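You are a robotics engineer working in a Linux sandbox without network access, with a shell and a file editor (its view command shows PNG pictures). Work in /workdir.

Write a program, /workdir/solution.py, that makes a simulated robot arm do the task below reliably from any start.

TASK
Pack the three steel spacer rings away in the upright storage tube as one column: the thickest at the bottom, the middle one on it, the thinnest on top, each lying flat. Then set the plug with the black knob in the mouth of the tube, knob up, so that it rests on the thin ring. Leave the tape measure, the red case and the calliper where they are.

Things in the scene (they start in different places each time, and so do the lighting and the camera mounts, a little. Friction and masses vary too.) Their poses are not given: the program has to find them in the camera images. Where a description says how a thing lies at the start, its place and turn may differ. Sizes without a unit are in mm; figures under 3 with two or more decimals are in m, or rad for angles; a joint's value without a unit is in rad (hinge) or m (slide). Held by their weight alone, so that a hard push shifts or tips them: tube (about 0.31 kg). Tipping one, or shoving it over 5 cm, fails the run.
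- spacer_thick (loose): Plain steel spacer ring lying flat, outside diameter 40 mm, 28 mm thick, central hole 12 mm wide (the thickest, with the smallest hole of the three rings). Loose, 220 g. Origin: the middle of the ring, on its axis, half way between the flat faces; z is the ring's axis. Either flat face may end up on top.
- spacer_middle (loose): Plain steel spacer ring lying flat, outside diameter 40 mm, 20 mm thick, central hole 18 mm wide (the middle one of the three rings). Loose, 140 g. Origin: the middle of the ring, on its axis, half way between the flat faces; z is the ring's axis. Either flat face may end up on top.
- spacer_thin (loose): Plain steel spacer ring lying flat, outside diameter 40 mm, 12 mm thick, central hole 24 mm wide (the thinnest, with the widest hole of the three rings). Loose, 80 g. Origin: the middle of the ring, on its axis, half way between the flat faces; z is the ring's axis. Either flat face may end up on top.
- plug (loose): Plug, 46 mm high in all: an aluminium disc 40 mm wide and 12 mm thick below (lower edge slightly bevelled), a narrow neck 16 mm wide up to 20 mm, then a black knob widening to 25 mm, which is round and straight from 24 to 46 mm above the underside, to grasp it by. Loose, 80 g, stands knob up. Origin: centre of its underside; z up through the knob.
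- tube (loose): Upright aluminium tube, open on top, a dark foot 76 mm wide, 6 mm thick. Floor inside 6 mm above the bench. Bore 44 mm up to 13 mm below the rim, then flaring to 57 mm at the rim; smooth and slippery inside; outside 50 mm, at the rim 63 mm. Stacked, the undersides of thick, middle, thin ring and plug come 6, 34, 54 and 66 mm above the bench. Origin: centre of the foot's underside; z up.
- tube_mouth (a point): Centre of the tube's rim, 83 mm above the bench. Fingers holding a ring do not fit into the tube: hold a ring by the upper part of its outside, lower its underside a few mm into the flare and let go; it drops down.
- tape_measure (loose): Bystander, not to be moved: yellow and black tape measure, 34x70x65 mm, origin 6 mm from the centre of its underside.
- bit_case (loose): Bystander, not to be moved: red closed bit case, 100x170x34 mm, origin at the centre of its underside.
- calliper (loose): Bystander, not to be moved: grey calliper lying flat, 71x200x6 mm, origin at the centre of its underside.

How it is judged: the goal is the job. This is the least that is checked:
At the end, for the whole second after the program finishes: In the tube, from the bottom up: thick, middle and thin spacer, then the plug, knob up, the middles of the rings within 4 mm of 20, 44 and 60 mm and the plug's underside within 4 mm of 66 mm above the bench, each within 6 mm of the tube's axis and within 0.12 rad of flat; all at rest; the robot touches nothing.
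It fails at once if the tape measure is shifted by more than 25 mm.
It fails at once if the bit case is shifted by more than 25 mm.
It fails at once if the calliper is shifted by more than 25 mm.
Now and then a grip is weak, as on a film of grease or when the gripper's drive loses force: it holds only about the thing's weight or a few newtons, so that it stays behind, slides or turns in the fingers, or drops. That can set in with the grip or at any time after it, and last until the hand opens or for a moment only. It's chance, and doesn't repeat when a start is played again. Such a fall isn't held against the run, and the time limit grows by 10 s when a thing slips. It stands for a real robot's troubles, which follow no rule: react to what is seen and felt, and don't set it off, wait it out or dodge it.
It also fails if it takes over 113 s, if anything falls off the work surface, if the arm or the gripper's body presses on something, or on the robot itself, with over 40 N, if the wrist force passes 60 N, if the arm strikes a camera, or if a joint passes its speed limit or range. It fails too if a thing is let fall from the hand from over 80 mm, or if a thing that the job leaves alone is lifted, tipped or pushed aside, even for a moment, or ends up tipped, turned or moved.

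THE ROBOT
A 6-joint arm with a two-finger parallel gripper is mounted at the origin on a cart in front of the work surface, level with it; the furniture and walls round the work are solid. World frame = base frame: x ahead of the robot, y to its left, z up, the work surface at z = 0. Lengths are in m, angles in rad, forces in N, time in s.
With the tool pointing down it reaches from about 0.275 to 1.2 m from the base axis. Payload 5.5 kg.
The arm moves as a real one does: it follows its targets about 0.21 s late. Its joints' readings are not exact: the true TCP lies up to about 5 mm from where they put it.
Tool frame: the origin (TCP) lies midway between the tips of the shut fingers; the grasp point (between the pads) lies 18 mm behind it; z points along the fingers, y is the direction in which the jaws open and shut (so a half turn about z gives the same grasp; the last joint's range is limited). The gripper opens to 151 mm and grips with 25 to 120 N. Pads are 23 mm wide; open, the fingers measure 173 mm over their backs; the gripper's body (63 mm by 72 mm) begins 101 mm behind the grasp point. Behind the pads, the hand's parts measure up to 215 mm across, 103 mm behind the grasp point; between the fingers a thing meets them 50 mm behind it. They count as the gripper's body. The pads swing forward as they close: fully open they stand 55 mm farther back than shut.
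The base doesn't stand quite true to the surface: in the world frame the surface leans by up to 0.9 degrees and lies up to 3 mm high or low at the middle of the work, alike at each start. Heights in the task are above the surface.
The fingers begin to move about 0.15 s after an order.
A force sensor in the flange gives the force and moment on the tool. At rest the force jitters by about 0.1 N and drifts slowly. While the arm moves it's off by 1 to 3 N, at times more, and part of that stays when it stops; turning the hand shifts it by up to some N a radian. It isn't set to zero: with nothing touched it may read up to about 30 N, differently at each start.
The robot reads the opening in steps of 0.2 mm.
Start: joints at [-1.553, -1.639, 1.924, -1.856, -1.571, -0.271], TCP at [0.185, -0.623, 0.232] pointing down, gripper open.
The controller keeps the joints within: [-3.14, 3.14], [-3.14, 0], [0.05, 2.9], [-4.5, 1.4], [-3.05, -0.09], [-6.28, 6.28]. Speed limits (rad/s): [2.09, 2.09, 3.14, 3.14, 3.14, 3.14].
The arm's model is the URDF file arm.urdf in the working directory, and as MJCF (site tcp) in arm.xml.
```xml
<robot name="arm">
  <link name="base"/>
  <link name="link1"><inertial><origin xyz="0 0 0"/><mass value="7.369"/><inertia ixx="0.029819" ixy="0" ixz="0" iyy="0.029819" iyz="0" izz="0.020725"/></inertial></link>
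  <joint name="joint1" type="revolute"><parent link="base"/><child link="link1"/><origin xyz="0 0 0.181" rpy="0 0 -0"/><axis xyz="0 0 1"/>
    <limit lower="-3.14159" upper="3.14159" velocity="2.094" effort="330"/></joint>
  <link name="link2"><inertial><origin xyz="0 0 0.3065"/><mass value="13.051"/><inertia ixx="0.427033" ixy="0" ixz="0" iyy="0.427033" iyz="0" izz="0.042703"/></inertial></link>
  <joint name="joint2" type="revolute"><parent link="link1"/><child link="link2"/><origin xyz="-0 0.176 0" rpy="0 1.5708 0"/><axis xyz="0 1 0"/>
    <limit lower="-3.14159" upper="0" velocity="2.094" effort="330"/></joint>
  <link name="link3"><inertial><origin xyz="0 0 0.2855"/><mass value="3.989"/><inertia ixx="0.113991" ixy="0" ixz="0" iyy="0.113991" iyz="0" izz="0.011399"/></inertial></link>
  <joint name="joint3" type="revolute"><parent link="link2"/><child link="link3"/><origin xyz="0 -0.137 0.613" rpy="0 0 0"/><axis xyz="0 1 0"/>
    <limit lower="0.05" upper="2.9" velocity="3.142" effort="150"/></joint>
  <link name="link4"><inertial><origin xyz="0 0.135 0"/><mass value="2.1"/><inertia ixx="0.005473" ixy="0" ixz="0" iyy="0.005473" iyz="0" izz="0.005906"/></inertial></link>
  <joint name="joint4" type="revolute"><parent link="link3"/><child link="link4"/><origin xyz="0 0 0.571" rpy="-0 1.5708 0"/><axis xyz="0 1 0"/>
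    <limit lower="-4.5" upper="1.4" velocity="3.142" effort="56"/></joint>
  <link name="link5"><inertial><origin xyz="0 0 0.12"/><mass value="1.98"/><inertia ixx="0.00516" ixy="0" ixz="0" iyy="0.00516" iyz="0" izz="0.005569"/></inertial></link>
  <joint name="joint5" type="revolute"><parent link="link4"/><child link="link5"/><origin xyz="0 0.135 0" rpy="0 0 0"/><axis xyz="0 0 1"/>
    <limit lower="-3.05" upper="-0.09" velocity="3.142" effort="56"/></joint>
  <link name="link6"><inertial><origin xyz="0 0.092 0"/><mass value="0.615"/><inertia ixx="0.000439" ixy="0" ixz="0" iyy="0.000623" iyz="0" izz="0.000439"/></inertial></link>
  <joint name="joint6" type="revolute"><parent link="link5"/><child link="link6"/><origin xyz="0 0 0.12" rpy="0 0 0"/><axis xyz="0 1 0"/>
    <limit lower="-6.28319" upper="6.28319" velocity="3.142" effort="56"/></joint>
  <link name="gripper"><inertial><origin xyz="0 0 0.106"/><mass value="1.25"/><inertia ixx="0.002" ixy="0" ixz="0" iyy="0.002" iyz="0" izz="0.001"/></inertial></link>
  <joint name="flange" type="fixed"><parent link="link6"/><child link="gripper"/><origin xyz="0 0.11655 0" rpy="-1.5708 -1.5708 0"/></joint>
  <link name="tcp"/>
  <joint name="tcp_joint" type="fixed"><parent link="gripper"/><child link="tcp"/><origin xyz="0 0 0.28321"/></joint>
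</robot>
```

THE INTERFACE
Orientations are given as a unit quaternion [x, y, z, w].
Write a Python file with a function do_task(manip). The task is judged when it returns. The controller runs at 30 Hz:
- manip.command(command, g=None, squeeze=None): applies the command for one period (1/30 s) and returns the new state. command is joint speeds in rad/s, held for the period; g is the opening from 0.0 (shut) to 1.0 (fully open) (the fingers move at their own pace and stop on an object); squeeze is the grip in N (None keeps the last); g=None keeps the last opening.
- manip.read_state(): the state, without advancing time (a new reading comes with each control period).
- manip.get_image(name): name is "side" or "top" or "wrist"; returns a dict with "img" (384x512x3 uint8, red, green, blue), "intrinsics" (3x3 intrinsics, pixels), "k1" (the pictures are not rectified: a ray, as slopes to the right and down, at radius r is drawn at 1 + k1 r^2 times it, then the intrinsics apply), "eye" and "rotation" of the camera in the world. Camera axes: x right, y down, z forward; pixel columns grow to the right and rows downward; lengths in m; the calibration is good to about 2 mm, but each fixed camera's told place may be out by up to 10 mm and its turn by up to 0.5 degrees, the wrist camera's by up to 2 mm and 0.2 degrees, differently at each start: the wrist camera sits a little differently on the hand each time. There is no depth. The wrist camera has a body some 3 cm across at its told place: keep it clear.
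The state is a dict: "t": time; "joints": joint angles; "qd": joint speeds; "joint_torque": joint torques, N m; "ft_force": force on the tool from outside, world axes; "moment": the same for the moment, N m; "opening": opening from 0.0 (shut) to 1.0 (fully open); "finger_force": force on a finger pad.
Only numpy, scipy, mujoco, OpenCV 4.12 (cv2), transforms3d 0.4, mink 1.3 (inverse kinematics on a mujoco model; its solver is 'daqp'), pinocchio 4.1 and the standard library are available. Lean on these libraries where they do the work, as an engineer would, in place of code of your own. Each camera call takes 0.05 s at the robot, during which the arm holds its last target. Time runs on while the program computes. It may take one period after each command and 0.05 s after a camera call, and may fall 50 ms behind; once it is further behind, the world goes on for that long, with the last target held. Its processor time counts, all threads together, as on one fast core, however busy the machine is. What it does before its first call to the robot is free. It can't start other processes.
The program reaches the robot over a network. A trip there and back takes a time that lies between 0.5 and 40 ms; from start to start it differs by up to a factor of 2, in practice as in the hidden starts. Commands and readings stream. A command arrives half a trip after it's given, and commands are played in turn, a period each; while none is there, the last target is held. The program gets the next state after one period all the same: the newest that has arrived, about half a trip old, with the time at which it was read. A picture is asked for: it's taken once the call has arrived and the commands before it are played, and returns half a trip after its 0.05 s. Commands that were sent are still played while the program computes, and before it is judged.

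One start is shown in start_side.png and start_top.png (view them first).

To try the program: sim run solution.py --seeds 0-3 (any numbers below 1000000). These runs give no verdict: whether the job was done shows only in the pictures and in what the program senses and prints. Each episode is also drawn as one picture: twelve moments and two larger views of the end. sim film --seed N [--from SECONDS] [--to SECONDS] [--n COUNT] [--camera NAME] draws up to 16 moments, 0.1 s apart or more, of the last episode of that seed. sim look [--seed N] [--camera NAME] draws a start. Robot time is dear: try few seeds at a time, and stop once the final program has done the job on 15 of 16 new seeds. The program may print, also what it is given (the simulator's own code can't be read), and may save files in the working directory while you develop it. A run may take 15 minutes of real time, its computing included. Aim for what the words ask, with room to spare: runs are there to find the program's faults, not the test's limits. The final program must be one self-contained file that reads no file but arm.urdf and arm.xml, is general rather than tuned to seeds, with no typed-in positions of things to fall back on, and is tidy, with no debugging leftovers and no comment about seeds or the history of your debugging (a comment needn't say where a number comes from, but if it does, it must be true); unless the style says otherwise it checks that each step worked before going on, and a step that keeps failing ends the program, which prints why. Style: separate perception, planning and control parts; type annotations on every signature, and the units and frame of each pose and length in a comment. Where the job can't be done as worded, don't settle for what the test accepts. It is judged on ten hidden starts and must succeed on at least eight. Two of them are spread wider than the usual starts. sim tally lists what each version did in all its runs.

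View /workdir/start_side.png

View /workdir/start_top.png

```bash
cd /workdir; ls -la; cat arm.xml; sim --help; sim run --help; sim look --help; sim film --help; nproc; python -V
```

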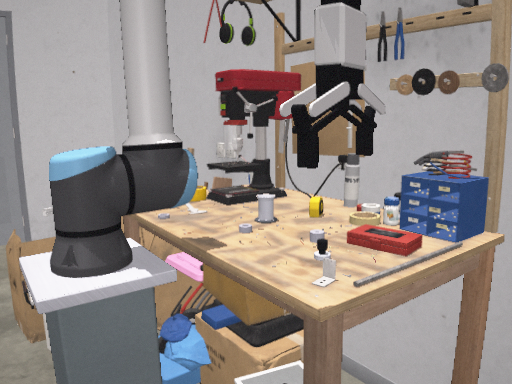

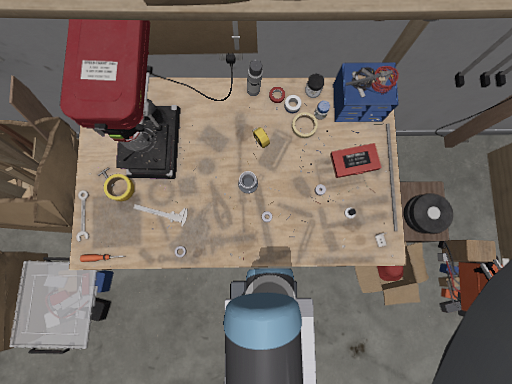

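```text
total 596
drwxr-xr-x  3 agent agent   4096 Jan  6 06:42 .
drwxr-xr-x 23 root  root    4096 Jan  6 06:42 ..
-rw-r--r--  1 agent agent   2863 Jan  1  1970 arm.urdf
-rw-r--r--  1 agent agent   1917 Jan  1  1970 arm.xml
drwxr-xr-x  2 agent agent   4096 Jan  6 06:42 pics
-rw-r--r--  1 agent agent 316705 Jan  1  1970 start_side.png
-rw-r--r--  1 agent agent 268905 Jan  1  1970 start_top.png
<mujoco model="arm">
  <compiler angle="radian" eulerseq="XYZ"/>
  <worldbody>
    <body name="link1" pos="0 0 0.181" euler="0 0 -0">
      <joint name="joint1" axis="0 0 1" range="-3.14159 3.14159" armature="7.42"/>
      <inertial pos="0 0 0" mass="7.369" fullinertia="0.029819 0.029819 0.020725 0 0 0"/>
      <body name="link2" pos="-0 0.176 0" euler="0 1.5708 0">
        <joint name="joint2" axis="0 1 0" range="-3.14159 0" armature="7.43"/>
        <inertial pos="0 0 0.3065" mass="13.051" fullinertia="0.427033 0.427033 0.042703 0 0 0"/>
        <body name="link3" pos="0 -0.137 0.613" euler="0 0 0">
          <joint name="joint3" axis="0 1 0" range="0.05 2.9" armature="2.79"/>
          <inertial pos="0 0 0.2855" mass="3.989" fullinertia="0.113991 0.113991 0.011399 0 0 0"/>
          <body name="link4" pos="0 0 0.571" euler="-0 1.5708 0">
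            <joint name="joint4" axis="0 1 0" range="-4.5 1.4" armature="0.85"/>
            <inertial pos="0 0.135 0" mass="2.1" fullinertia="0.005473 0.005473 0.005906 0 0 0"/>
            <body name="link5" pos="0 0.135 0" euler="0 0 0">
              <joint name="joint5" axis="0 0 1" range="-3.05 -0.09" armature="0.842"/>
              <inertial pos="0 0 0.12" mass="1.98" fullinertia="0.00516 0.00516 0.005569 0 0 0"/>
              <body name="link6" pos="0 0 0.12" euler="0 0 0">
                <joint name="joint6" axis="0 1 0" range="-6.28319 6.28319" armature="0.833"/>
                <inertial pos="0 0.092 0" mass="0.615" fullinertia="0.000439 0.000623 0.000439 0 0 0"/>
                <body name="gripper" pos="0 0.11655 0" euler="-1.5708 -1.5708 0">
                  <inertial pos="0 0 0.106" mass="1.25" diaginertia="0.002 0.002 0.001"/>
                  <site name="tcp" pos="0 0 0.28321"/>
                </body>
              </body>
            </body>
          </body>
        </body>
      </body>
    </body>
  </worldbody>
</mujoco>usage: sim [-h] {run,look,film,tally} ...

positional arguments:
  {run,look,film,tally}

options:
  -h, --help            show this help message and exit
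usage: sim run [-h] [--seeds SEEDS] [--film] program

positional arguments:
  program

options:
  -h, --help     show this help message and exit
  --seeds SEEDS
  --film
usage: sim look [-h] [--seed SEED] [--camera CAMERA]

options:
  -h, --help       show this help message and exit
  --seed SEED
  --camera CAMERA
usage: sim film [-h] [--seed SEED] [--from START] [--to STOP] [--n N]
                [--camera CAMERA]

options:
  -h, --help       show this help message and exit
  --seed SEED
  --from START
  --to STOP
  --n N
  --camera CAMERA
4
Python 3.13.15
```

```bash
cd /workdir; for s in 0 1 2 3 4 5; do sim look --seed $s --camera top; done; sim look --seed 0 --camera wrist; sim look --seed 0;  ls pics; sim tally
```

```text
picture: /workdir/pics/look_1.png
picture: /workdir/pics/look_2.png
picture: /workdir/pics/look_3.png
picture: /workdir/pics/look_4.png
picture: /workdir/pics/look_5.png
picture: /workdir/pics/look_6.png
picture: /workdir/pics/look_7.png
picture: /workdir/pics/look_8.png
look_1.png
look_2.png
look_3.png
look_4.png
look_5.png
look_6.png
look_7.png
look_8.png
no runs yet
```

```bash
cd /workdir; python -c "
import cv2,numpy as np
ims=[cv2.imread(f'pics/look_{i}.png') for i in range(1,9)]
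print([i.shape for i in ims])
c=[cv2.resize(i[40:300,50:430],None,fx=2,fy=2,interpolation=cv2.INTER_CUBIC) for i in ims[:6]]
cv2.imwrite('m.png',np.vstack([np.hstack(c[i:i+2]) for i in (0,2,4)]))"
```

View /workdir/m.png

View /workdir/pics/look_7.png

View /workdir/pics/look_8.png

```text
[(384, 512, 3), (384, 512, 3), (384, 512, 3), (384, 512, 3), (384, 512, 3), (384, 512, 3), (384, 512, 3), (384, 512, 3)]
```

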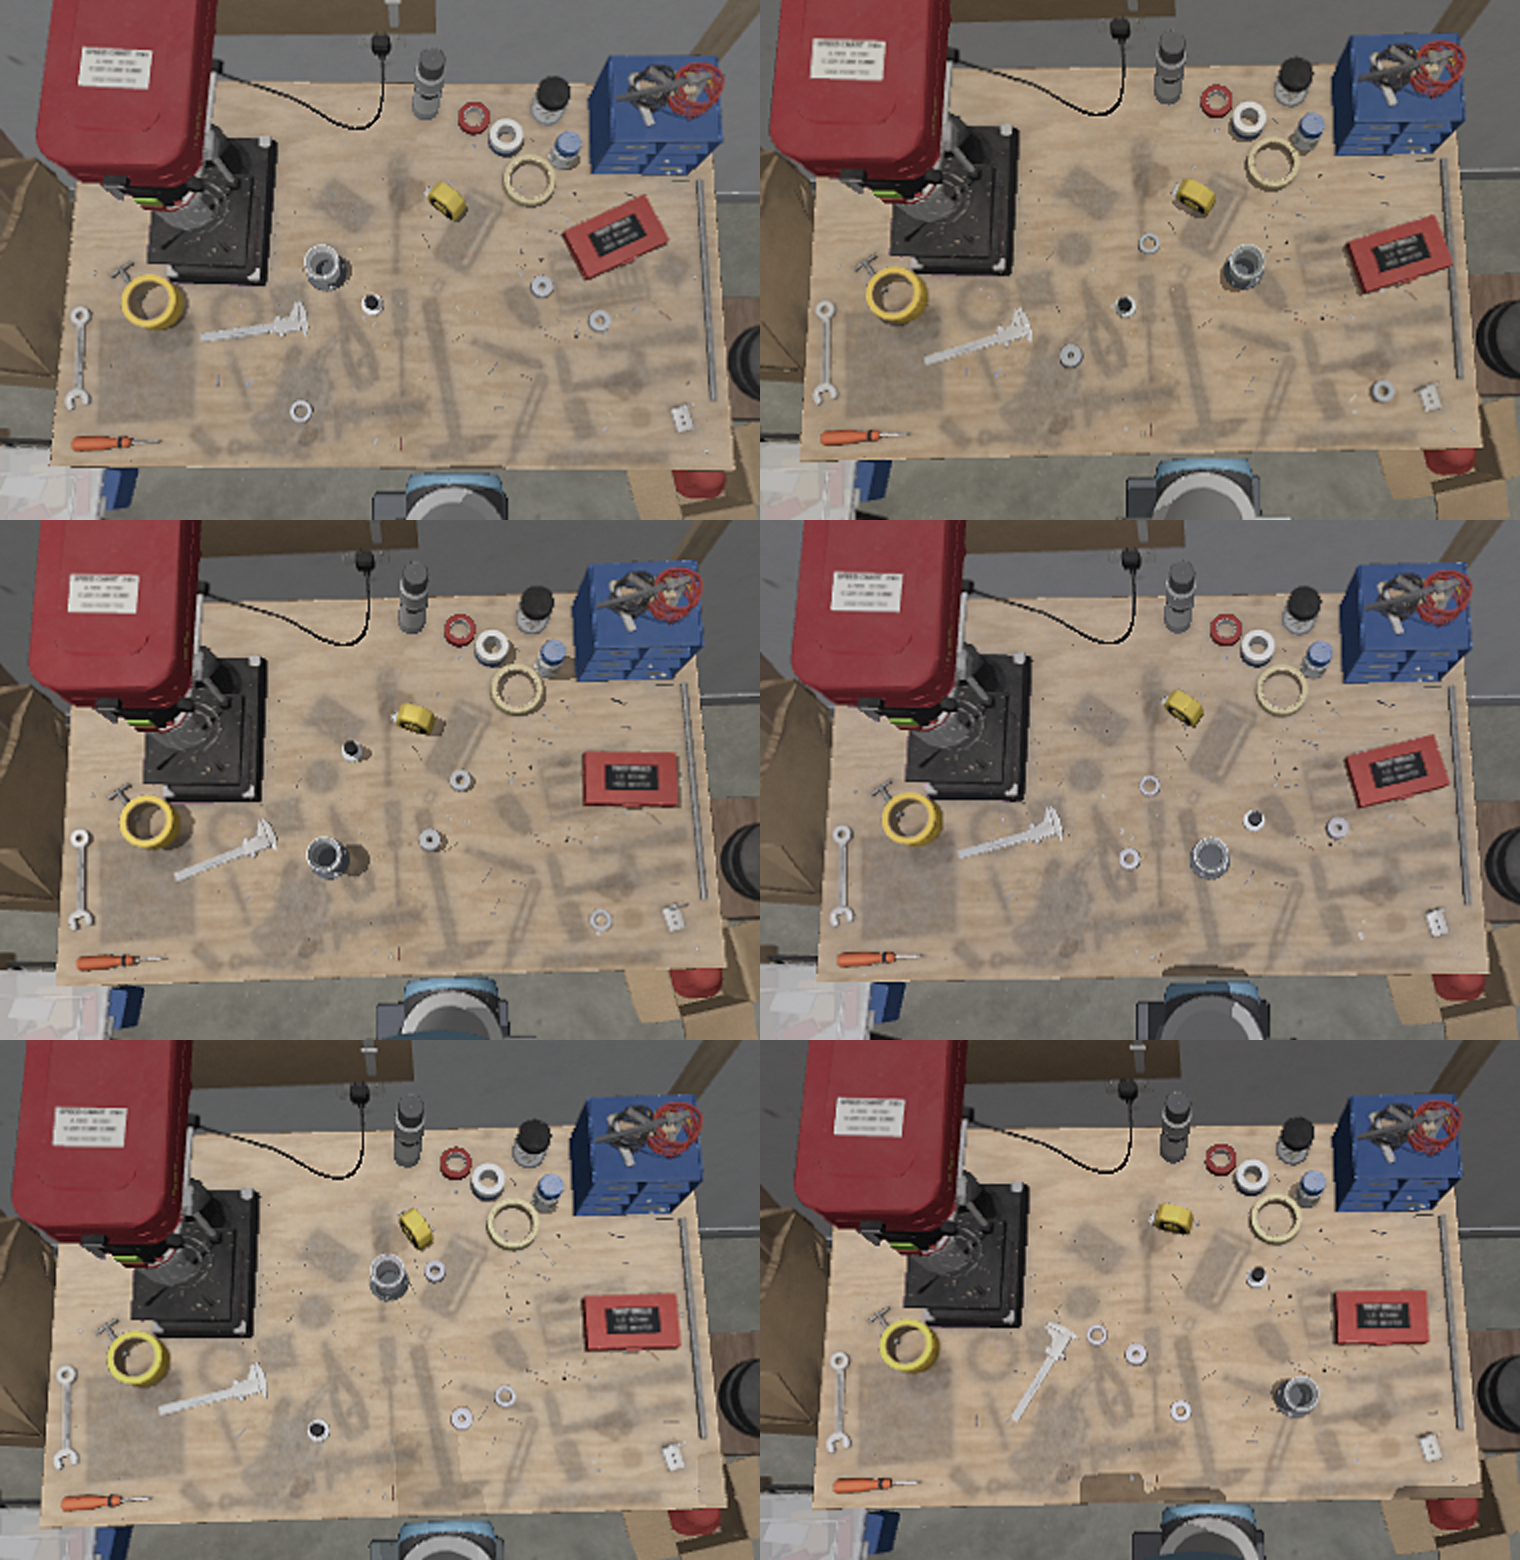

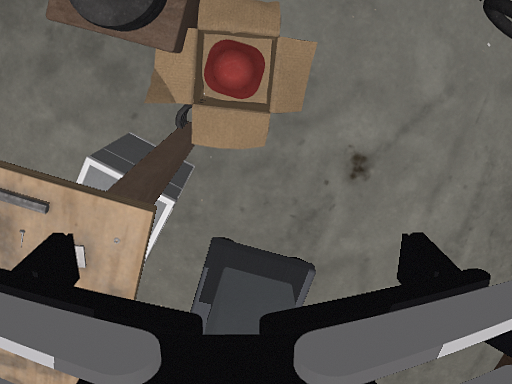

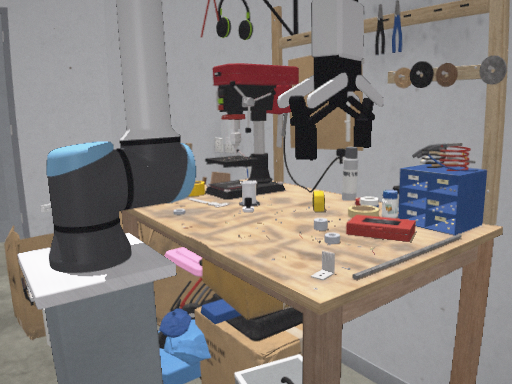

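```bash
cd /workdir; mkdir -p data; cat > probe1.py <<'E'
import numpy as np, mujoco, pickle
np.set_printoptions(precision=4,suppress=True)
m=mujoco.MjModel.from_xml_path('arm.xml'); d=mujoco.MjData(m)
def fk(q):
    d.qpos[:]=q; mujoco.mj_kinematics(m,d); return d.site_xpos[0].copy(), d.site_xmat[0].reshape(3,3).copy()
def do_task(manip):
    s=manip.read_state(); print(s)
    out={}
    p,R=fk(s['joints']); print(p,R)
    for n in ('top','side','wrist'):
        im=manip.get_image(n); out[n]=im
        print(n,{k:v for k,v in im.items() if k!='img'})
    print('cam in tool',R.T@(np.array(im['eye'])-p),R.T@np.array(im['rotation']))
    for g in (0.5,0.35,0.265,0.0):
        for i in range(30):
            s=manip.command(np.zeros(6),g=g); print(round(s['t'],3),round(s['opening'],4),s['finger_force'],end=' | ')
        print()
        out[g]=manip.get_image('wrist'); out['s%s'%g]=manip.get_image('side')
    pickle.dump(out,open('data/p1.pkl','wb'))
E
sim run probe1.py --seeds 0
```

```text
seed 0: stopped at 0.26 s: the program stopped with an error, or used up its computing time (0.26 s)
  peaks (forces smoothed over 0.04 s; joint_speed as a share of its limit): {'wrist_N': 0.05, 'joint_speed': 0.0}
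  printed:
    Traceback (most recent call last):
      File "/workdir/probe1.py", line 13, in do_task
        print('cam in tool',R.T@(np.array(im['eye'])-p),R.T@np.array(im['rotation']))
                                                        ~~~^~~~~~~~~~~~~~~~~~~~~~~~~
    ValueError: matmul: Input operand 1 has a mismatch in its core dimension 0, with gufunc signature (n?,k),(k,m?)->(n?,m?) (size 4 is different from 3)
    {'t': 0.0, 'joints': array([-1.553 , -1.6387,  1.9242, -1.8563, -1.5708, -0.271 ]), 'qd': array([ 0.0008, -0.0003, -0.0013,  0.0002, -0.0012,  0.0001]), 'joint_torque': array([  0.3279, -40.6266, -47.0523,  -4.5308,   0.0133,   0.0121]), 'ft_force': array([ 2.6419,  4.2798, -7.1178]), 'moment': array([ 0.1438, -0.0216,  0.041 ]), 'finger_force': 0.0, 'opening': 1.0001923076923076}
    [ 0.1851 -0.6231  0.232 ] [[ 0.2848 -0.9586 -0.    ]
     [-0.9586 -0.2848  0.    ]
     [-0.      0.     -1.    ]]
    top {'intrinsics': array([[368.9052,   0.    , 259.5655],
           [  0.    , 368.9052, 188.7942],
           [  0.    ,   0.    ,   1.    ]]), 'k1': 0.03936595551979903, 'eye': array([0.3386, 0.0652, 1.3707]), 'rotation': array([ 0.7045, -0.7043,  0.0637, -0.0598])}
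    side {'intrinsics': array([[418.9975,   0.    , 265.6368],
           [  0.    , 418.9975, 192.1584],
           [  0.    ,   0.    ,   1.    ]]), 'k1': -0.10726425267936862, 'eye': array([-0.2182, -1.0041,  0.3365]), 'rotation': array([ 0.732 , -0.2534,  0.1899, -0.6032])}
    wrist {'intrinsics': array([[406.5601,   0.    , 248.8765],
           [  0.    , 406.5601, 195.7261],
           [  0.    ,   0.    ,   1.    ]]), 'k1': -0.1371871602663592, 'eye': array([ 0.2037, -0.7041,  0.4546]), 'rotation': array([-0.1416,  0.9777,  0.1532, -0.0221])}
1 run
```

```bash
cd /workdir; sed -i "s/R.T@np.array(im\['rotation'\])/R.T@Rot.from_quat(im['rotation']).as_matrix()/; 1a from scipy.spatial.transform import Rotation as Rot" probe1.py; sim run probe1.py --seeds 0
python -c "
import pickle,cv2,numpy as np
o=pickle.load(open('data/p1.pkl','rb'))
a=np.vstack([np.hstack([o[0.5]['img'],o[0.35]['img']]),np.hstack([o[0.265]['img'],o[0.0]['img']]),np.hstack([o['s0.35']['img'],o['s0.0']['img']])])
cv2.imwrite('m.png',a[...,::-1])"
```

View /workdir/m.png

```text
seed 0: ran (6.23 s)
  peaks (forces smoothed over 0.04 s; joint_speed as a share of its limit): {'wrist_N': 0.21, 'joint_speed': 0.0}
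  printed:
    {'t': 0.0, 'joints': array([-1.553 , -1.6387,  1.9242, -1.8563, -1.5708, -0.271 ]), 'qd': array([ 0.0008, -0.0003, -0.0013,  0.0002, -0.0012,  0.0001]), 'joint_torque': array([  0.3279, -40.6266, -47.0523,  -4.5308,   0.0133,   0.0121]), 'ft_force': array([ 2.6419,  4.2798, -7.1178]), 'moment': array([ 0.1438, -0.0216,  0.041 ]), 'finger_force': 0.0, 'opening': 1.0001923076923076}
    [ 0.1851 -0.6231  0.232 ] [[ 0.2848 -0.9586 -0.    ]
     [-0.9586 -0.2848  0.    ]
     [-0.      0.     -1.    ]]
    top {'intrinsics': array([[368.9052,   0.    , 259.5655],
           [  0.    , 368.9052, 188.7942],
           [  0.    ,   0.    ,   1.    ]]), 'k1': 0.03936595551979903, 'eye': array([0.3386, 0.0652, 1.3707]), 'rotation': array([ 0.7045, -0.7043,  0.0637, -0.0598])}
    side {'intrinsics': array([[418.9975,   0.    , 265.6368],
           [  0.    , 418.9975, 192.1584],
           [  0.    ,   0.    ,   1.    ]]), 'k1': -0.10726425267936862, 'eye': array([-0.2182, -1.0041,  0.3365]), 'rotation': array([ 0.732 , -0.2534,  0.1899, -0.6032])}
    wrist {'intrinsics': array([[406.5601,   0.    , 248.8765],
           [  0.    , 406.5601, 195.7261],
           [  0.    ,   0.    ,   1.    ]]), 'k1': -0.1371871602663592, 'eye': array([ 0.2037, -0.7041,  0.4546]), 'rotation': array([-0.1416,  0.9777,  0.1532, -0.0221])}
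    cam in tool [ 0.0829  0.0053 -0.2226] [[-0.0011 -0.9521 -0.3058]
     [ 1.     -0.001  -0.0006]
     [ 0.0003 -0.3058  0.9521]]
    0.275 1.0002 0.0 | 0.308 1.0002 0.0 | 0.342 1.0002 0.0 | 0.375 1.0002 0.0 | 0.408 1.0002 0.0 | 0.442 0.9921 0.0 | 0.475 0.9706 0.0 | 0.508 0.9463 0.0 | 0.542 0.9194 0.0 | 0.575 0.8912 0.0 | 0.608 0.8588 0.0 | 0.642 0.8238 0.0 | 0.675 0.7875 0.0 | 0.708 0.7485 0.0 | 0.742 0.7067 0.0 | 0.775 0.6623 0.0 | 0.808 0.6179 0.0 | 0.842 0.5721 0.0 | 0.875 0.5344 0.0 | 0.908 0.5048 0.0 | 0.942 0.5008 0.0 | 0.975 0.4994 0.0 | 1.008 0.4994 0.0 | 1.042 0.4994 0.0 | 1.075 0.4994 0.0 | 1.108 0.4994 0.0 | 1.142 0.4994 0.0 | 1.175 0.4994 0.0 | 1.208 0.4994 0.0 | 1.242 0.4994 0.0 | 
    1.442 0.4994 0.0 | 1.475 0.4994 0.0 | 1.508 0.4994 0.0 | 1.542 0.4994 0.0 | 1.575 0.4994 0.0 | 1.608 0.49 0.0 | 1.642 0.4577 0.0 | 1.675 0.4227 0.0 | 1.708 0.3877 0.0 | 1.742 0.3567 0.0 | 1.775 0.35 0.0 | 1.808 0.35 0.0 | 1.842 0.35 0.0 | 1.875 0.35 0.0 | 1.908 0.35 0.0 | 1.942 0.35 0.0 | 1.975 0.35 0.0 | 2.008 0.35 0.0 | 2.042 0.35 0.0 | 2.075 0.35 0.0 | 2.108 0.35 0.0 | 2.142 0.35 0.0 | 2.175 0.35 0.0 | 2.208 0.35 0.0 | 2.242 0.35 0.0 | 2.275 0.35 0.0 | 2.308 0.35 0.0 | 2.342 0.35 0.0 | 2.375 0.35 0.0 | 2.408 0.35 0.0 | 
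    2.617 0.35 0.0 | 2.65 0.35 0.0 | 2.683 0.35 0.0 | 2.717 0.35 0.0 | 2.75 0.35 0.0 | 2.783 0.3406 0.0 | 2.817 0.3083 0.0 | 2.85 0.2746 0.0 | 2.883 0.2665 0.0 | 2.917 0.2652 0.0 | 2.95 0.2652 0.0 | 2.983 0.2652 0.0 | 3.017 0.2652 0.0 | 3.05 0.2652 0.0 | 3.083 0.2652 0.0 | 3.117 0.2652 0.0 | 3.15 0.2652 0.0 | 3.183 0.2652 0.0 | 3.217 0.2652 0.0 | 3.25 0.2652 0.0 | 3.283 0.2652 0.0 | 3.317 0.2652 0.0 | 3.35 0.2652 0.0 | 3.383 0.2652 0.0 | 3.417 0.2652 0.0 | 3.45 0.2652 0.0 | 3.483 0.2652 0.0 | 3.517 0.2652 0.0 | 3.55 0.2652 0.0 | 3.583 0.2652 0.0 | 
    3.783 0.2652 0.0 | 3.817 0.2652 0.0 | 3.85 0.2652 0.0 | 3.883 0.2652 0.0 | 3.917 0.2652 0.0 | 3.95 0.2544 0.0 | 3.983 0.2235 0.0 | 4.017 0.1885 0.0 | 4.05 0.1521 0.0 | 4.083 0.1171 0.0 | 4.117 0.0821 0.0 | 4.15 0.0458 0.0 | 4.183 0.0108 0.0 | 4.217 0.0013 0.0 | 4.25 0.0 0.0 | 4.283 0.0 0.0 | 4.317 0.0 0.0 | 4.35 0.0 0.0 | 4.383 0.0 0.0 | 4.417 0.0 0.0 | 4.45 0.0 0.0 | 4.483 0.0 0.0 | 4.517 -0.0 0.0 | 4.55 0.0 0.0 | 4.583 0.0 0.0 | 4.617 0.0 0.0 | 4.65 0.0 0.0 | 4.683 -0.0 0.0 | 4.717 -0.0 0.0 | 4.75 0.0 0.0 | 
seed 0 drawn, picture: /workdir/pics/film_2_0.png
1 run
```

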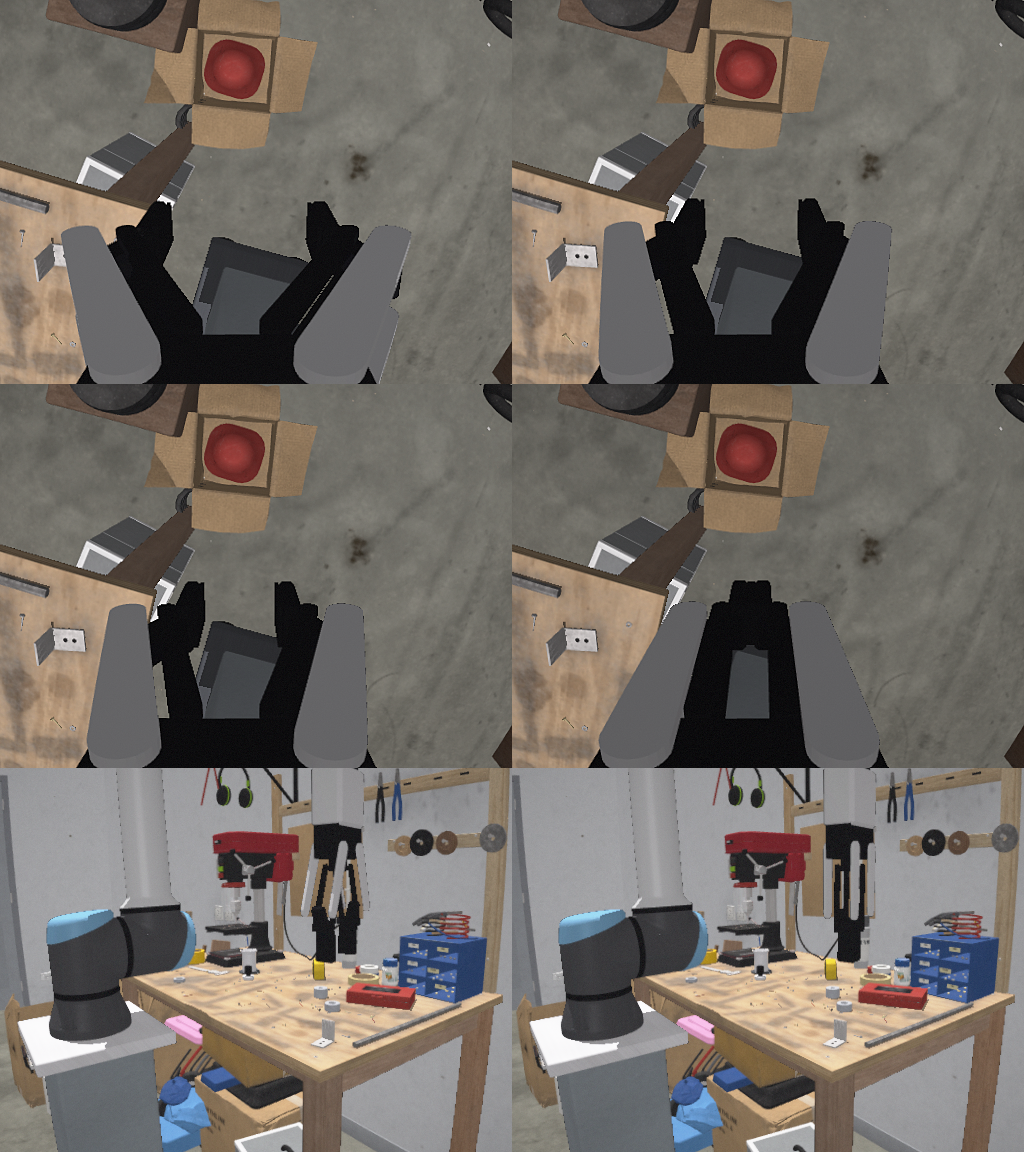

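```bash
cd /workdir; mkdir -p looks; for s in $(seq 0 47); do f=$(sim look --seed $s --camera top | sed 's/picture: //'); mv $f looks/top_$s.png; done
cat > ortho.py <<'E'
import pickle,cv2,numpy as np
from scipy.spatial.transform import Rotation as Rot
o=pickle.load(open('data/p1.pkl','rb'))
def proj(im,P):
    c=(P-im['eye'])@Rot.from_quat(im['rotation']).as_matrix(); s=c[...,:2]/c[...,2:]
    s=s*(1+im['k1']*(s**2).sum(-1,keepdims=True)); K=im['intrinsics']; return s*K[0,0]+K[:2,2]
xs=np.arange(1.1,0.1,-0.001); ys=np.arange(0.8,-0.6,-0.001)
X,Y=np.meshgrid(xs,ys,indexing='ij'); P=np.stack([X,Y,0*X],-1)
uv=proj(o['top'],P).astype('f4')
ims=np.array([cv2.imread(f'looks/top_{s}.png') for s in range(48)])
g=[cv2.cvtColor(i,cv2.COLOR_BGR2GRAY) for i in ims]
al=[]
for i,gg in zip(ims,g):
    sift=cv2.SIFT_create(); k0,d0=sift.detectAndCompute(g[0],None); k1,d1=sift.detectAndCompute(gg,None)
    mm=[a for a,b in cv2.BFMatcher().knnMatch(d1,d0,k=2) if a.distance<.75*b.distance]
    H,_=cv2.findHomography(np.float32([k1[a.queryIdx].pt for a in mm]),np.float32([k0[a.trainIdx].pt for a in mm]),cv2.RANSAC,1.5)
    al.append(cv2.warpPerspective(i,H,(512,384)))
al=np.array(al); idx=(al[...,0]/(al[...,2]+1.)).argmax(0)
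comp=np.take_along_axis(al,idx[None,...,None],0)[0]
a=cv2.remap(comp,uv[...,0],uv[...,1],cv2.INTER_CUBIC)
for x in np.arange(.2,1.1,.1): r=int((1.1-x)*1000); cv2.line(a,(0,r),(1400,r),(0,255,0),1); cv2.putText(a,'%.1f'%x,(0,r),0,.6,(0,0,255),2)
for y in np.arange(-.5,.8,.1): r=int((.8-y)*1000); cv2.line(a,(r,0),(r,1000),(0,255,0),1); cv2.putText(a,'%.1f'%y,(r,20),0,.6,(0,0,255),2)
cv2.imwrite('m.png',a)
E
python ortho.py
```

View /workdir/m.png

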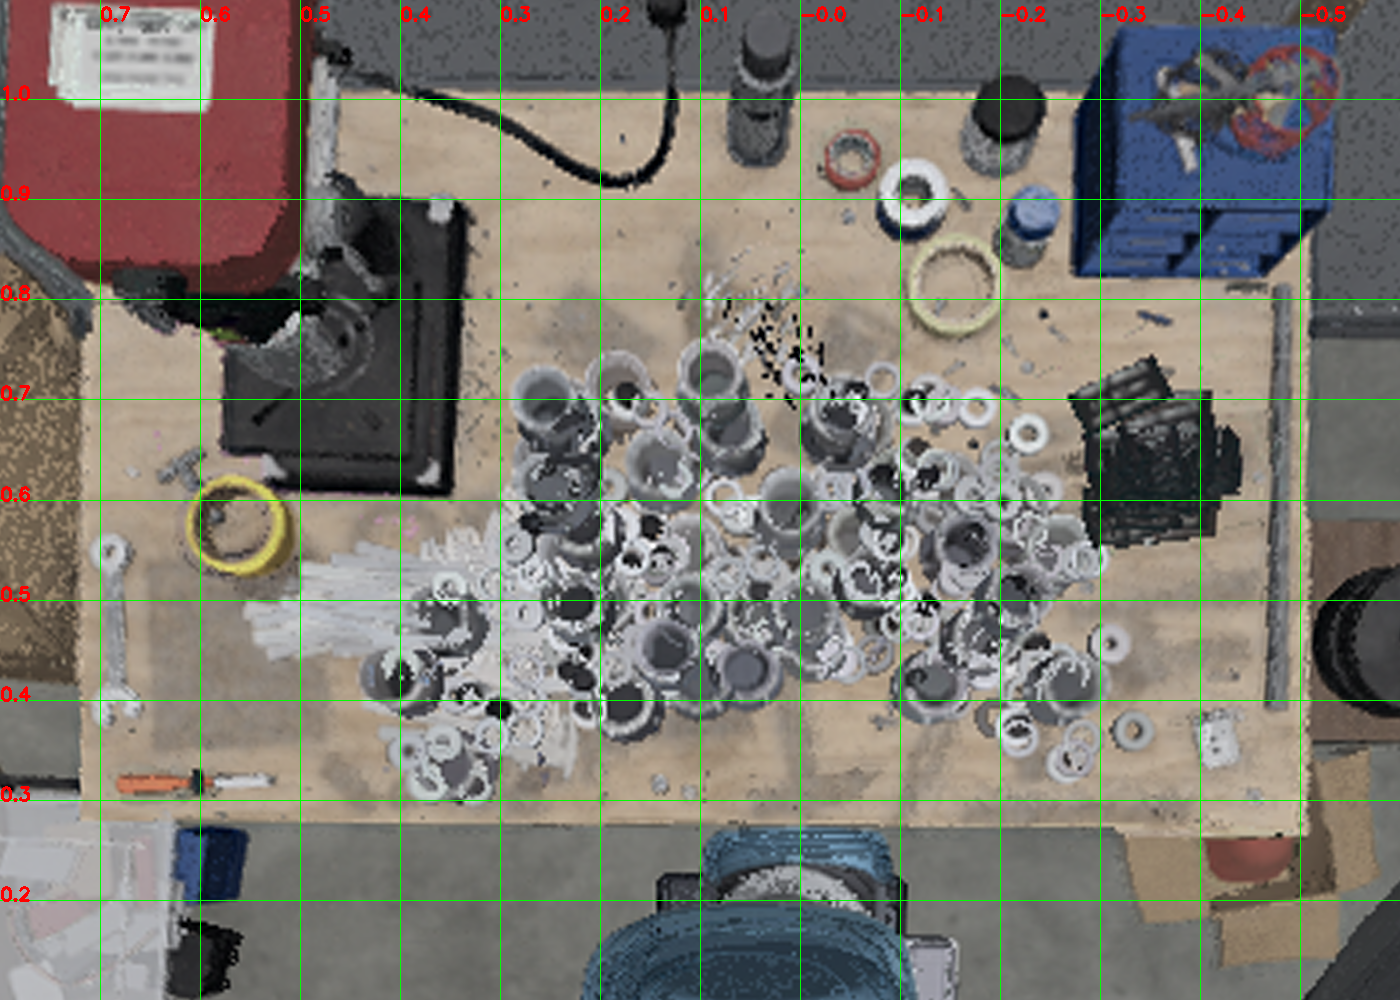

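```bash
cd /workdir; cat > probe2.py <<'E'
import numpy as np, mujoco, pickle, mink, time
from scipy.spatial.transform import Rotation as Rot
np.set_printoptions(precision=4,suppress=True,linewidth=200)
m=mujoco.MjModel.from_xml_path('arm.xml'); d=mujoco.MjData(m)
def fk(q):
    d.qpos[:]=q; mujoco.mj_kinematics(m,d); return d.site_xpos[0].copy(), d.site_xmat[0].reshape(3,3).copy()
cfg=mink.Configuration(m); task=mink.FrameTask('tcp','site',1.,1.)
def ik(p,R,q):
    cfg.update(q); task.set_target(mink.SE3.from_rotation_and_translation(mink.SO3.from_matrix(R),p))
    for i in range(2): cfg.integrate_inplace(mink.solve_ik(cfg,[task],1.,'daqp',damping=1e-9),1.)
    return cfg.q.copy()
def down(y): return Rot.from_euler('z',y).as_matrix()@np.diag([1.,-1,-1])
def unproj(im,uv,z):
    K=im['intrinsics']; s=(np.array(uv)-K[:2,2])/K[0,0]; u=s.copy()
    for i in range(8): u=s/(1+im['k1']*(u@u))
    r=Rot.from_quat(im['rotation']).as_matrix()@np.r_[u,1]; return im['eye']+r*(z-im['eye'][2])/r[2]
def do_task(manip):
    s=manip.read_state(); S={'q':s['joints'].copy()}; log=[]; shots=[]
    p,R=fk(S['q']); S['p']=p; S['y']=np.arctan2(R[1,0],R[0,0])
    def step(q,**k):
        s=manip.command((q-S['q'])*30,**k); S['q']=q; log.append((q,s)); return s
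    def move(p,y,T,**k):
        p=np.array(p,float); n=int(T*30); p0,y0=S['p'],S['y']
        for i in range(1,n+1):
            u=i/n; u=u**3*(10-15*u+6*u*u); step(ik(p0+(p-p0)*u,down(y0+(y-y0)*u),S['q']),**k)
        S['p'],S['y']=p,y
    def wait(T,**k):
        for i in range(int(T*30)): s=step(S['q'],**k)
        return s
    def shot(tag):
        s=wait(.5); im=manip.get_image('wrist'); shots.append((tag,im,s)); print(tag,round(s['t'],2),(fk(s['joints'])[0]-S['p'])*1e3,s['ft_force'],s['opening']*151,s['finger_force'])
    top=manip.get_image('top')
    ob={'mid':((350,200),.02),'thick':((320.5,183),.02),'plug':((236,192.5),.02),'tube':((211.5,173),.083),'thin':((200.5,245.5),.012)}
    move([.45,-.3,.2],-0.6,2,g=.42)
    for n,(uv,z) in ob.items():
        P=unproj(top,uv,z); print(n,P); y=0.
        move([P[0],P[1],.13],y,1.5); shot(n+'_13')
        if n=='tube':
            move([P[0],P[1],.10],y,.6); shot(n+'_10')
            move([P[0],P[1],.13],-1.57,1.5); shot(n+'_13r')
        else:
            move([P[0],P[1],.055],y,.8); shot(n+'_5')
        if n!='thin': move([P[0],P[1],.13],y,.8)
    move([P[0],P[1],.012],y,.8); shot('thin_1'); f0=wait(.1)['ft_force']
    for i in range(150):
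        S['p']=S['p']-[0,0,.008/30]; s=step(ik(S['p'],down(y),S['q']))
        if s['ft_force'][2]-f0[2]>3: break
    for i in range(8):
        print('touch',S['p'][2],fk(s['joints'])[0][2],s['ft_force']-f0,s['opening']); s=step(S['q'])
    move(S['p']+[0,0,.008],y,.4); shot('thin_up')
    for i in range(25):
        s=step(S['q'],g=0.,squeeze=40); print(round(s['opening']*151,1),round(s['finger_force'],1),s['ft_force']-f0)
    shot('thin_grip'); move([P[0],P[1],.11],y,1); shot('thin_lift')
    P=unproj(top,*ob['tube']); move([P[0],P[1],.11],y,1.5); shot('thin_over')
    move([P[0],P[1],.097],y,.5); shot('thin_over2')
    pickle.dump((top,shots,log),open('data/p2.pkl','wb'))
E
sim run probe2.py --seeds 0
python -c "
import pickle,cv2,numpy as np
t,sh,l=pickle.load(open('data/p2.pkl','rb'))
c=[cv2.resize(s[1]['img'][50:270,140:360],None,fx=1.8,fy=1.8,interpolation=cv2.INTER_CUBIC) for s in sh]
for i,s in zip(c,sh): cv2.putText(i,s[0],(5,20),0,.6,(255,0,0),2)
while len(c)%5: c.append(c[0]*0)
cv2.imwrite('m.png',np.vstack([np.hstack(c[i:i+5]) for i in range(0,len(c),5)])[...,::-1])"
```

View /workdir/m.png

```text
seed 0: stopped at 28.76 s: the force at the wrist passed 60 N (28.76 s)
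  peaks (forces smoothed over 0.04 s; joint_speed as a share of its limit): {'wrist_N': 62.45, 'joint_speed': 0.91}
  printed:
    mid [ 0.5355 -0.2763  0.02  ]
    mid_13 4.07 [-0.059  -0.0131  0.0419] [-7.157   0.3287 -6.8446] 63.42000000000001 0.0
    mid_5 5.45 [-0.0095  0.01    0.1934] [-6.9438 -0.1013 -6.9074] 63.42000000000001 0.0
    thick [ 0.5994 -0.1693  0.02  ]
    thick_13 8.34 [-0.0367 -0.069   0.0019] [-6.8709  0.1097 -6.5745] 63.42000000000001 0.0
    thick_5 9.72 [-0.0127  0.0061  0.1922] [-6.9427 -0.619  -7.6805] 63.42000000000001 0.0
    plug [0.5633 0.1453 0.02  ]
    plug_13 12.61 [ 0.0296 -0.2027 -0.0011] [-6.4564  0.2805 -7.123 ] 63.42000000000001 0.0
    plug_5 13.99 [-0.0123 -0.0021  0.1936] [-6.9065  0.3355 -6.6407] 63.42000000000001 0.0
    tube [0.6233 0.2296 0.083 ]
    tube_13 16.88 [-0.0373 -0.0528  0.0028] [-6.3055  0.2356 -7.82  ] 63.42000000000001 0.0
    tube_10 18.07 [-0.0119 -0.003   0.1303] [-6.6226  0.9769 -6.6503] 63.42000000000001 0.0
    tube_13r 20.15 [ 0.0065 -0.001  -0.0162] [ 4.896   3.9117 -7.1983] 63.42000000000001 0.0
    thin [0.3695 0.2724 0.012 ]
    thin_13 23.03 [ 0.1705 -0.0189  0.0124] [-6.1712  0.778  -7.057 ] 63.42000000000001 0.0
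    thin_5 24.42 [-0.0139 -0.0056  0.1931] [-5.8421  0.1013 -6.6822] 63.42000000000001 0.0
    thin_1 25.81 [-0.0107 -0.0031  0.1122] [-6.4036  0.5595 -6.2243] 63.42000000000001 0.0
    touch -0.009066666666666674 -0.007079424066638085 [-7.7883 -0.9932 18.4478] 0.42000000000000004
    touch -0.009066666666666674 -0.00717564824456679 [-13.6841  -2.2158  31.4327] 0.42000000000000004
    touch -0.009066666666666674 -0.0072653404553947865 [-19.7225  -2.9392  42.9157] 0.42000000000000004
    touch -0.009066666666666674 -0.0073369306522863 [-26.5273  -4.3588  56.4798] 0.42000000000000004
seed 0 drawn, picture: /workdir/pics/film_3_0.png
1 run
Traceback (most recent call last):
  File "<string>", line 3, in <module>
    t,sh,l=pickle.load(open('data/p2.pkl','rb'))
                       ~~~~^^^^^^^^^^^^^^^^^^^^
FileNotFoundError: [Errno 2] No such file or directory: 'data/p2.pkl'
```

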